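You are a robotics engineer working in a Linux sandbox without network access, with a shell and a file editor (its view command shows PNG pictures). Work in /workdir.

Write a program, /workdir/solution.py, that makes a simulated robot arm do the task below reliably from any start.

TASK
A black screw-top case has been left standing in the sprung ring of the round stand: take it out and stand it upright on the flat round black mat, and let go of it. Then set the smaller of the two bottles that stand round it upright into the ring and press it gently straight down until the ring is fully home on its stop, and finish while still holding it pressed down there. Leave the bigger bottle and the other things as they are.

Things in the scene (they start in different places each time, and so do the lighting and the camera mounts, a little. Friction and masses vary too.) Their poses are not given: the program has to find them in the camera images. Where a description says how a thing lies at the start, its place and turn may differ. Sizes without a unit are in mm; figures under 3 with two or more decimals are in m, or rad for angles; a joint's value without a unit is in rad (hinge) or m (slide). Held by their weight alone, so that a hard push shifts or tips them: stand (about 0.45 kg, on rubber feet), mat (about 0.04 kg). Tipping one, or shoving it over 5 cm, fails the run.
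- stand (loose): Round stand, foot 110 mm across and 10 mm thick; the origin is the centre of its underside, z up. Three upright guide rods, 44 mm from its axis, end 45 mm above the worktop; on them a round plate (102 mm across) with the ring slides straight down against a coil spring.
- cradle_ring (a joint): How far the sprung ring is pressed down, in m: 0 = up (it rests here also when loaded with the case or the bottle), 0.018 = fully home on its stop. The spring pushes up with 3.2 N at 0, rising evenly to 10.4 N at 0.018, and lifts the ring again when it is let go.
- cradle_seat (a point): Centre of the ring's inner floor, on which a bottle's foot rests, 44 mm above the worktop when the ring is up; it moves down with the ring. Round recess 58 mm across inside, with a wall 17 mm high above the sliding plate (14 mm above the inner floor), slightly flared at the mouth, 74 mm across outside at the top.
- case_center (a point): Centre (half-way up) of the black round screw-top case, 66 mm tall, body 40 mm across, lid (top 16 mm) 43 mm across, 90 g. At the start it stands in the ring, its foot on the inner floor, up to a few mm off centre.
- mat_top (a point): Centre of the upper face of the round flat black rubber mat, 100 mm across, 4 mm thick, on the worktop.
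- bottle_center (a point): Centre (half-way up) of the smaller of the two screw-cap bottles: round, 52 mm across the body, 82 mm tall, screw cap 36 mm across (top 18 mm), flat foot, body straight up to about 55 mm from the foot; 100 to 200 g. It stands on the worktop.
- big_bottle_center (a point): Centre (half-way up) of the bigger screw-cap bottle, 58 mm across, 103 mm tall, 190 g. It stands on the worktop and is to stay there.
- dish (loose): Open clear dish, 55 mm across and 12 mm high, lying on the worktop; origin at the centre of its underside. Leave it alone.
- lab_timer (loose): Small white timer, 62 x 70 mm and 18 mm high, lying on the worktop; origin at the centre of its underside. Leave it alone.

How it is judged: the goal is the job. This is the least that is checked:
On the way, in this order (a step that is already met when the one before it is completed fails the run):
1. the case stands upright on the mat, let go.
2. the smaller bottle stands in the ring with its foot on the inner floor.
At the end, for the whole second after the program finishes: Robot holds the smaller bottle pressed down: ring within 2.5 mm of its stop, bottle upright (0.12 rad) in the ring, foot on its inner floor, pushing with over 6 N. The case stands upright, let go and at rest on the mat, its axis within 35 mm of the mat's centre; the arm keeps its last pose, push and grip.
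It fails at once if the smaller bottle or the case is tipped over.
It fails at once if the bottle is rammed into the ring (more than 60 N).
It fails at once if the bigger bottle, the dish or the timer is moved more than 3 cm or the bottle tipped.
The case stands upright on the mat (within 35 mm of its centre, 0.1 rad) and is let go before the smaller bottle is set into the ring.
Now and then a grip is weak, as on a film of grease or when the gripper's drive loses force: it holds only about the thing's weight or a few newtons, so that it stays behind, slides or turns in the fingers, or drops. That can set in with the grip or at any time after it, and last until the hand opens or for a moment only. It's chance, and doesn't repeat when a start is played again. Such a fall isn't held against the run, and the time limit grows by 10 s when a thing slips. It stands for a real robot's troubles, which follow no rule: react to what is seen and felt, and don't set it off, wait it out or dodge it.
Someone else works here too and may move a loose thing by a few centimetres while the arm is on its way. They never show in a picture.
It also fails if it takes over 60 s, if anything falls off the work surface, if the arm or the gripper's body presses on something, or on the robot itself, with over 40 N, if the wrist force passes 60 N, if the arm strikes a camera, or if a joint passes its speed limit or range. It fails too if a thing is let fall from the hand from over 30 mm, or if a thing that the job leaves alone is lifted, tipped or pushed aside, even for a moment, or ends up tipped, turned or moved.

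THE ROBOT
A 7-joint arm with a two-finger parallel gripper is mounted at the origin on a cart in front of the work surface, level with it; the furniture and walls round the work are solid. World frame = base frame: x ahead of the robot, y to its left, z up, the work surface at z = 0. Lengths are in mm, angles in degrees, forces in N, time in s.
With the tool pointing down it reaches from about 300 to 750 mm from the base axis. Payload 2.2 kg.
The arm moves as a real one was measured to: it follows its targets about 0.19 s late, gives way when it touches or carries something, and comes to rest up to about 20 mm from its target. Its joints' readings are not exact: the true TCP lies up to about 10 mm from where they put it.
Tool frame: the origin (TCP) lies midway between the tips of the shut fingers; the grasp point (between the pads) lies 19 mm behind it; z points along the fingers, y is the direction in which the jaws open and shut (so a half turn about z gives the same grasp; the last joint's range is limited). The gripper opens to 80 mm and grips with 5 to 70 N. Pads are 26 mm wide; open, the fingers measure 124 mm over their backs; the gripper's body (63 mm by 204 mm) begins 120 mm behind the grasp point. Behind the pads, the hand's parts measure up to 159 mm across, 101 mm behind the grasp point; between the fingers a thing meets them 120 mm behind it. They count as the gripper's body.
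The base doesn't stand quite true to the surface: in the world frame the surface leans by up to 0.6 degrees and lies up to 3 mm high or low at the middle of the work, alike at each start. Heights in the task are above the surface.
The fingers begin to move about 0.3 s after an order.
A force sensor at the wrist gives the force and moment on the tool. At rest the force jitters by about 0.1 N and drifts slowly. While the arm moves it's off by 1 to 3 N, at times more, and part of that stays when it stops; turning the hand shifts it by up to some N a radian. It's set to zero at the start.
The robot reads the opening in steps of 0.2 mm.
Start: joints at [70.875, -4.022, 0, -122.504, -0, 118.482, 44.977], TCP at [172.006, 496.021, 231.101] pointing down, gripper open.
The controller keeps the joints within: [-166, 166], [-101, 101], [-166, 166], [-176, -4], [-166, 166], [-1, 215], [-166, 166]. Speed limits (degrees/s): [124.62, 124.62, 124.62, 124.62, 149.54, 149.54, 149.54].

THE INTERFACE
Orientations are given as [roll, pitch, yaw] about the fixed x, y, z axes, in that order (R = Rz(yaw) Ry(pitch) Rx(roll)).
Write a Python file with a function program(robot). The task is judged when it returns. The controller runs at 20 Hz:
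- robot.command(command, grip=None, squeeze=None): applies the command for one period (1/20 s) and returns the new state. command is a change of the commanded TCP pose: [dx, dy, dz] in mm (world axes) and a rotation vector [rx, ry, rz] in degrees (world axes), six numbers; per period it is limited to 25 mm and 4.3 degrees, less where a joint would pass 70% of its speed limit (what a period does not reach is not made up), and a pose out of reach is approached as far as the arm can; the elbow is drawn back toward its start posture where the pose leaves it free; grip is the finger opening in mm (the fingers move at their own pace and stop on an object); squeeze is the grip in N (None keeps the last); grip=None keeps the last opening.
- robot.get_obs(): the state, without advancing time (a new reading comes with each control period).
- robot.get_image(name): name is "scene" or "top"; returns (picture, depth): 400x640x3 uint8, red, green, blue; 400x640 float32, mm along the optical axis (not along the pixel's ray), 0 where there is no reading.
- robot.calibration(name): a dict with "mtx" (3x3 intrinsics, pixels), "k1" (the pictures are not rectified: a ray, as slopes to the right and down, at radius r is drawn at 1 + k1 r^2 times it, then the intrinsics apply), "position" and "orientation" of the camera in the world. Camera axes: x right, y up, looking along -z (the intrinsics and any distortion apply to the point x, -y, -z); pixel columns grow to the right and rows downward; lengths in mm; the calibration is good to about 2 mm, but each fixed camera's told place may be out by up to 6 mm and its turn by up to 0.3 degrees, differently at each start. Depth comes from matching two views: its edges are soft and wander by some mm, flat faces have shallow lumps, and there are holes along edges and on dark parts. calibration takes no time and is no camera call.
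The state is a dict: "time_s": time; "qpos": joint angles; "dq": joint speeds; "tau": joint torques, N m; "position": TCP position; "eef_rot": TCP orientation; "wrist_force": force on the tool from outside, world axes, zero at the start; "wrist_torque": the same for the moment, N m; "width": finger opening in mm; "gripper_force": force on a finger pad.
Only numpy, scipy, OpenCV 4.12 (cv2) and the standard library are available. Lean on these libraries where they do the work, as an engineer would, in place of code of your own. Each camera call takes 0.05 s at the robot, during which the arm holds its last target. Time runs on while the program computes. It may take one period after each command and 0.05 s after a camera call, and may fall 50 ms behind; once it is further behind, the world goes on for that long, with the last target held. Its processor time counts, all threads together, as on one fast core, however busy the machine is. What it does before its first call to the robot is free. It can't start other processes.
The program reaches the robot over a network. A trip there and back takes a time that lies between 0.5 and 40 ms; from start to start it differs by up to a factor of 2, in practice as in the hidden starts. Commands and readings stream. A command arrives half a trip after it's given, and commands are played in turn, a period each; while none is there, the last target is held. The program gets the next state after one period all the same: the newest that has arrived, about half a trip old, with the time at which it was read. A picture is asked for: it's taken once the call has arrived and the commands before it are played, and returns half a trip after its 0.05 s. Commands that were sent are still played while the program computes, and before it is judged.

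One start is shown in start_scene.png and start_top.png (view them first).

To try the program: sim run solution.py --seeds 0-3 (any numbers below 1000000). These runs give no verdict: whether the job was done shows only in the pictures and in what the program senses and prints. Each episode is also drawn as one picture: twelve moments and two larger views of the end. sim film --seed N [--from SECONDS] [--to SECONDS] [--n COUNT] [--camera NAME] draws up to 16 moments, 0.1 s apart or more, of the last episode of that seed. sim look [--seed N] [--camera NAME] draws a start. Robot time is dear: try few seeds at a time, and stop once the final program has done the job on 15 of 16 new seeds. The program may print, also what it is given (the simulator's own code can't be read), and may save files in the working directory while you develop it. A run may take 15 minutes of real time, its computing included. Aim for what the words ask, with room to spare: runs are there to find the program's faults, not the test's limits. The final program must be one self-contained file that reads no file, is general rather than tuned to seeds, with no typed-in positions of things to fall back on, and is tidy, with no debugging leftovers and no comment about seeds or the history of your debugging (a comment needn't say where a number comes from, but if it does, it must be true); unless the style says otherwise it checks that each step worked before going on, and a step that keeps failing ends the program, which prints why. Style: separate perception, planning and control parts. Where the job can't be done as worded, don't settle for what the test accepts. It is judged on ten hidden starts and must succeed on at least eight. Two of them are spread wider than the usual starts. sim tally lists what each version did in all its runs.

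```bash
cd /workdir; ls -la; sim --help; sim run --help; nproc; python3 -V
```

View /workdir/start_scene.png

View /workdir/start_top.png

```text
total 608
drwxr-xr-x  3 agent agent   4096 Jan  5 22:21 .
drwxr-xr-x 23 root  root    4096 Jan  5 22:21 ..
drwxr-xr-x  2 agent agent   4096 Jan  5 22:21 pics
-rw-r--r--  1 agent agent 312255 Jan  1  1970 start_scene.png
-rw-r--r--  1 agent agent 292694 Jan  1  1970 start_top.png
usage: sim [-h] {run,look,film,tally} ...

positional arguments:
  {run,look,film,tally}

options:
  -h, --help            show this help message and exit
usage: sim run [-h] [--seeds SEEDS] [--film] program

positional arguments:
  program

options:
  -h, --help     show this help message and exit
  --seeds SEEDS
  --film
4
Python 3.13.15
```

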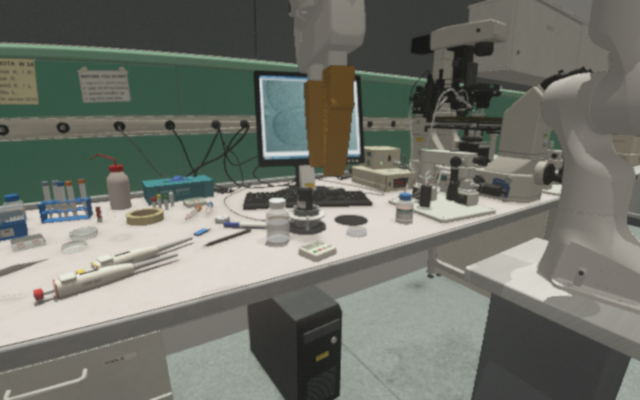

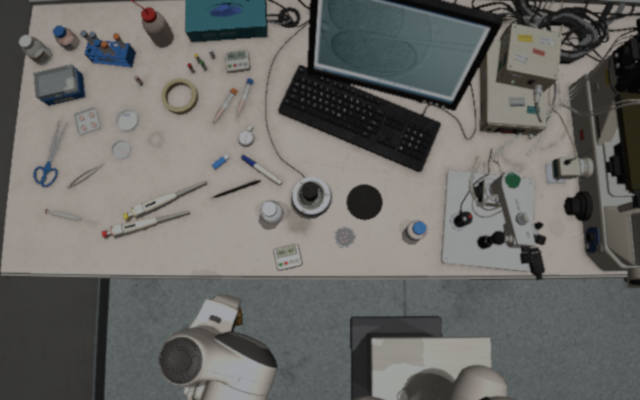

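```bash
cd /workdir; sim look --help; sim film --help; mkdir -p data; cat > cap.py <<'E'
import numpy as np, pickle, time
def program(robot):
    d={'obs':robot.get_obs()}
    for n in ('top','scene'):
        d[n+'_cal']=robot.calibration(n)
        d[n]=[robot.get_image(n) for i in range(4)]
    print(d['obs'],d['top_cal'],d['scene_cal'])
    pickle.dump(d,open('data/c_%d.pkl'%(time.time()*1000),'wb'))
E
sim run cap.py --seeds 0-7; ls data pics
```

```text
usage: sim look [-h] [--seed SEED] [--camera CAMERA]

options:
  -h, --help       show this help message and exit
  --seed SEED
  --camera CAMERA
usage: sim film [-h] [--seed SEED] [--from START] [--to STOP] [--n N]
                [--camera CAMERA]

options:
  -h, --help       show this help message and exit
  --seed SEED
  --from START
  --to STOP
  --n N
  --camera CAMERA
seed 0: ran (1.97 s)
  peaks (forces smoothed over 0.04 s; joint_speed as a share of its limit): {'wrist_N': 0.04, 'joint_speed': 0.0}
  printed:
    {'time_s': 0.0, 'qpos': array([ 7.08735406e+01, -3.88305024e+00,  2.58332602e-03, -1.22596402e+02,
           -2.31986352e-05,  1.18462617e+02,  4.49797300e+01]), 'dq': array([-0.10127365, -0.04099287, -0.05508638,  0.03504219,  0.07903658,
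            0.156869  ,  0.01631188]), 'tau': array([ -0.09820289, -28.53562807,  -0.1246806 ,  23.06771314,
             0.55681366,   2.50183648,   0.07225152]), 'position': array([171.65583091, 495.04377051, 229.05039299]), 'eef_rot': array([179.99979358,   0.25073517,  70.8735852 ]), 'wrist_force': array([0., 0., 0.]), 'wrist_torque': array([-0.0030422 , -0.00196781, -0.00457595]), 'gripper_force': 0.0, 'width': 80.47200000000001} {'mtx': array([[506.19977952,   0.        , 320.6272418 ],
           [  0.        , 506.19977952, 199.50932761],
           [  0.        ,   0.        ,   1.        ]]), 'k1': -0.0955397671935717, 'position': array([ 283.23155339,  307.11156146, 1370.28150802]), 'orientation': array([ 1.06243118e+01,  5.15643141e-02, -8.98518654e+01])} {'mtx': array([[315.39257927,   0.        , 318.90862841],
           [  0.        , 315.39257927, 197.004922  ],
           [  0.        ,   0.        ,   1.        ]]), 'k1': -0.06208339398458638, 'position': array([-169.6726792 ,  723.70444096,  298.72007285]), 'orientation': array([  74.32885971,    1.67611367, -124.50221205])}
seed 1: ran (1.9 s)
  peaks (forces smoothed over 0.04 s; joint_speed as a share of its limit): {'wrist_N': 0.04, 'joint_speed': 0.0}
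  printed:
    {'time_s': 0.0, 'qpos': array([ 7.08751690e+01, -3.88155789e+00,  3.12370820e-04, -1.22598023e+02,
            4.36805712e-04,  1.18466924e+02,  4.49765113e+01]), 'dq': array([-0.08579006, -0.0016701 ,  0.14692709,  0.12664234,  0.09232779,
            0.07649709,  0.04664705]), 'tau': array([ -0.09400266, -28.50437437,  -0.10965581,  23.10491717,
             0.58465406,   2.5138401 ,   0.07176217]), 'position': array([171.66218609, 495.0508596 , 229.03015876]), 'eef_rot': array([-179.99963512,    0.24954121,   70.87594796]), 'wrist_force': array([0., 0., 0.]), 'wrist_torque': array([ 0.0045156 , -0.01033147,  0.00305667]), 'gripper_force': 0.0, 'width': 80.47200000000001} {'mtx': array([[506.19977952,   0.        , 320.6272418 ],
           [  0.        , 506.19977952, 199.50932761],
           [  0.        ,   0.        ,   1.        ]]), 'k1': -0.0955397671935717, 'position': array([ 283.00076418,  296.43561041, 1365.76335284]), 'orientation': array([ 9.22051207e+00, -2.19265044e-02, -9.10925754e+01])} {'mtx': array([[315.39257927,   0.        , 318.90862841],
           [  0.        , 315.39257927, 197.004922  ],
           [  0.        ,   0.        ,   1.        ]]), 'k1': -0.06208339398458638, 'position': array([-153.49738651,  742.08053849,  301.423793  ]), 'orientation': array([  74.02698995,    0.42252791, -122.38157995])}
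seed 2: ran (1.92 s)
  peaks (forces smoothed over 0.04 s; joint_speed as a share of its limit): {'wrist_N': 0.04, 'joint_speed': 0.0}
  printed:
    {'time_s': 0.0, 'qpos': array([ 7.08773609e+01, -3.88150215e+00,  1.35969490e-03, -1.22596554e+02,
           -1.33485965e-03,  1.18468230e+02,  4.49775966e+01]), 'dq': array([ 0.07061536,  0.04057632,  0.09605919, -0.04215054,  0.07925676,
            0.02247021,  0.01391664]), 'tau': array([ -0.09876672, -28.53306172,  -0.15636693,  23.06737223,
             0.56537594,   2.50395763,   0.0384457 ]), 'position': array([171.64700646, 495.07509028, 229.04349741]), 'eef_rot': array([179.99873548,   0.24682148,  70.87894367]), 'wrist_force': array([0., 0., 0.]), 'wrist_torque': array([ 0.00113724,  0.00593304, -0.00323136]), 'gripper_force': 0.0, 'width': 80.47200000000001} {'mtx': array([[506.19977952,   0.        , 320.6272418 ],
           [  0.        , 506.19977952, 199.50932761],
           [  0.        ,   0.        ,   1.        ]]), 'k1': -0.0955397671935717, 'position': array([ 269.31770681,  288.81712718, 1394.62906557]), 'orientation': array([ 10.33877533,   0.64891381, -91.66276585])} {'mtx': array([[315.39257927,   0.        , 318.90862841],
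           [  0.        , 315.39257927, 197.004922  ],
           [  0.        ,   0.        ,   1.        ]]), 'k1': -0.06208339398458638, 'position': array([-174.32423075,  723.37650715,  307.31848108]), 'orientation': array([ 7.36201937e+01,  2.72669023e-02, -1.23229023e+02])}
seed 3: ran (2.02 s)
  peaks (forces smoothed over 0.04 s; joint_speed as a share of its limit): {'wrist_N': 0.04, 'joint_speed': 0.0}
  printed:
    {'time_s': 0.0, 'qpos': array([ 7.08757815e+01, -3.88179515e+00, -2.66746122e-04, -1.22596739e+02,
            2.62846581e-03,  1.18466066e+02,  4.49781101e+01]), 'dq': array([ 0.0153454 ,  0.06147378,  0.01170935, -0.01749742,  0.02795808,
           -0.06830033,  0.00010856]), 'tau': array([ -0.06703606, -28.51971531,  -0.14004972,  23.0388297 ,
             0.5645634 ,   2.52209806,   0.07828495]), 'position': array([171.65513899, 495.05887939, 229.04140822]), 'eef_rot': array([-179.99768071,    0.24887804,   70.87333945]), 'wrist_force': array([0., 0., 0.]), 'wrist_torque': array([-0.00300533, -0.00417794, -0.0063888 ]), 'gripper_force': 0.0, 'width': 80.47200000000001} {'mtx': array([[506.19977952,   0.        , 320.6272418 ],
           [  0.        , 506.19977952, 199.50932761],
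           [  0.        ,   0.        ,   1.        ]]), 'k1': -0.0955397671935717, 'position': array([ 284.5600702 ,  288.40758409, 1389.52083371]), 'orientation': array([  9.62161335,   0.46535926, -90.70728876])} {'mtx': array([[315.39257927,   0.        , 318.90862841],
           [  0.        , 315.39257927, 197.004922  ],
           [  0.        ,   0.        ,   1.        ]]), 'k1': -0.06208339398458638, 'position': array([-164.76458138,  735.03872966,  311.6055472 ]), 'orientation': array([  74.32631457,   -1.24064762, -122.03391148])}
seed 4: ran (1.92 s)
  peaks (forces smoothed over 0.04 s; joint_speed as a share of its limit): {'wrist_N': 0.04, 'joint_speed': 0.0}
  printed:
    {'time_s': 0.0, 'qpos': array([ 7.08755528e+01, -3.88148933e+00,  8.99861164e-04, -1.22595433e+02,
            7.76490238e-04,  1.18465955e+02,  4.49745763e+01]), 'dq': array([-0.02600369, -0.04416089, -0.01600544,  0.06001418,  0.0685678 ,
           -0.02508514, -0.00016597]), 'tau': array([ -0.08755078, -28.55835549,  -0.15147084,  23.0731038 ,
             0.5503457 ,   2.54510249,   0.03087449]), 'position': array([171.65708839, 495.06722137, 229.04899605]), 'eef_rot': array([-179.9993686 ,    0.24798906,   70.87869082]), 'wrist_force': array([0., 0., 0.]), 'wrist_torque': array([ 0.01186667, -0.00852314,  0.01274345]), 'gripper_force': 0.0, 'width': 80.47200000000001} {'mtx': array([[506.19977952,   0.        , 320.6272418 ],
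           [  0.        , 506.19977952, 199.50932761],
           [  0.        ,   0.        ,   1.        ]]), 'k1': -0.0955397671935717, 'position': array([ 285.18552475,  294.65342013, 1362.3518645 ]), 'orientation': array([ 1.07283629e+01,  5.70591771e-03, -9.18617630e+01])} {'mtx': array([[315.39257927,   0.        , 318.90862841],
           [  0.        , 315.39257927, 197.004922  ],
           [  0.        ,   0.        ,   1.        ]]), 'k1': -0.06208339398458638, 'position': array([-158.25852157,  745.81102606,  323.09843442]), 'orientation': array([  72.68586731,   -0.30381831, -123.57411491])}
seed 5: ran (1.95 s)
  peaks (forces smoothed over 0.04 s; joint_speed as a share of its limit): {'wrist_N': 0.04, 'joint_speed': 0.0}
  printed:
    {'time_s': 0.0, 'qpos': array([ 7.08759042e+01, -3.88321600e+00,  4.76440732e-04, -1.22599222e+02,
            1.08583165e-03,  1.18463909e+02,  4.49740831e+01]), 'dq': array([-0.04732426, -0.09099967,  0.06480332,  0.03339159,  0.07463038,
           -0.13741909, -0.0615561 ]), 'tau': array([ -0.07451494, -28.56594648,  -0.12282633,  23.02444381,
             0.5447059 ,   2.49619582,   0.08500568]), 'position': array([171.64463117, 495.03330366, 229.03107062]), 'eef_rot': array([-179.99906631,    0.2520975 ,   70.87896569]), 'wrist_force': array([0., 0., 0.]), 'wrist_torque': array([-0.00100287,  0.00268437,  0.00430307]), 'gripper_force': 0.0, 'width': 80.47200000000001} {'mtx': array([[506.19977952,   0.        , 320.6272418 ],
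           [  0.        , 506.19977952, 199.50932761],
           [  0.        ,   0.        ,   1.        ]]), 'k1': -0.0955397671935717, 'position': array([ 259.65147859,  294.74025388, 1392.40036494]), 'orientation': array([ 11.03603602,   0.15537248, -91.12340091])} {'mtx': array([[315.39257927,   0.        , 318.90862841],
           [  0.        , 315.39257927, 197.004922  ],
           [  0.        ,   0.        ,   1.        ]]), 'k1': -0.06208339398458638, 'position': array([-162.76788873,  751.35996836,  300.06626378]), 'orientation': array([  76.22586565,    0.79020799, -122.55168062])}
seed 6: ran (1.98 s)
  peaks (forces smoothed over 0.04 s; joint_speed as a share of its limit): {'wrist_N': 0.04, 'joint_speed': 0.0}
  printed:
    {'time_s': 0.0, 'qpos': array([ 7.08733943e+01, -3.88348346e+00,  4.17623704e-04, -1.22597438e+02,
           -1.87602880e-03,  1.18467949e+02,  4.49769006e+01]), 'dq': array([ 0.01159057, -0.05244994, -0.00118402,  0.06784615,  0.04950891,
           -0.03155419,  0.0098614 ]), 'tau': array([ -0.06104613, -28.50599392,  -0.1233468 ,  23.07331976,
             0.53089569,   2.51997786,   0.04994145]), 'position': array([171.68989566, 495.05546484, 229.05405015]), 'eef_rot': array([179.9983276 ,   0.24600492,  70.87499145]), 'wrist_force': array([0., 0., 0.]), 'wrist_torque': array([0.00522067, 0.00189986, 0.00242138]), 'gripper_force': 0.0, 'width': 80.47200000000001} {'mtx': array([[506.19977952,   0.        , 320.6272418 ],
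           [  0.        , 506.19977952, 199.50932761],
           [  0.        ,   0.        ,   1.        ]]), 'k1': -0.0955397671935717, 'position': array([ 267.43287943,  276.01379689, 1393.22545125]), 'orientation': array([ 10.14361476,   0.23133788, -88.64869709])} {'mtx': array([[315.39257927,   0.        , 318.90862841],
           [  0.        , 315.39257927, 197.004922  ],
           [  0.        ,   0.        ,   1.        ]]), 'k1': -0.06208339398458638, 'position': array([-151.90682239,  751.49453426,  324.13221245]), 'orientation': array([  74.1636012 ,    1.35659258, -123.93217235])}
seed 7: ran (2.02 s)
  peaks (forces smoothed over 0.04 s; joint_speed as a share of its limit): {'wrist_N': 0.04, 'joint_speed': 0.0}
  printed:
    {'time_s': 0.0, 'qpos': array([ 7.08739910e+01, -3.88143379e+00,  7.06600051e-05, -1.22599848e+02,
            7.89617350e-04,  1.18464436e+02,  4.49768150e+01]), 'dq': array([ 0.00940346,  0.01215345,  0.11949714, -0.02564062,  0.06697631,
            0.03754913, -0.03981706]), 'tau': array([ -0.03407339, -28.55473322,  -0.17532653,  23.10224177,
             0.54804776,   2.46823557,   0.0745486 ]), 'position': array([171.66411137, 495.02126375, 229.01051669]), 'eef_rot': array([-179.99931064,    0.25397776,   70.87405709]), 'wrist_force': array([0., 0., 0.]), 'wrist_torque': array([-0.00637273,  0.00426772,  0.01156154]), 'gripper_force': 0.0, 'width': 80.47200000000001} {'mtx': array([[506.19977952,   0.        , 320.6272418 ],
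           [  0.        , 506.19977952, 199.50932761],
           [  0.        ,   0.        ,   1.        ]]), 'k1': -0.0955397671935717, 'position': array([ 284.31564298,  305.37185189, 1362.51152825]), 'orientation': array([  9.68892879,  -1.2360634 , -90.88966531])} {'mtx': array([[315.39257927,   0.        , 318.90862841],
           [  0.        , 315.39257927, 197.004922  ],
           [  0.        ,   0.        ,   1.        ]]), 'k1': -0.06208339398458638, 'position': array([-183.60778143,  730.38267813,  295.71721312]), 'orientation': array([  76.50398429,    0.86991513, -122.86403051])}
8 run
data:
c_1799187775799.pkl
c_1799187776029.pkl
c_1799187776051.pkl
c_1799187776122.pkl
c_1799187787262.pkl
c_1799187787790.pkl
c_1799187787806.pkl
c_1799187789263.pkl

pics:
```

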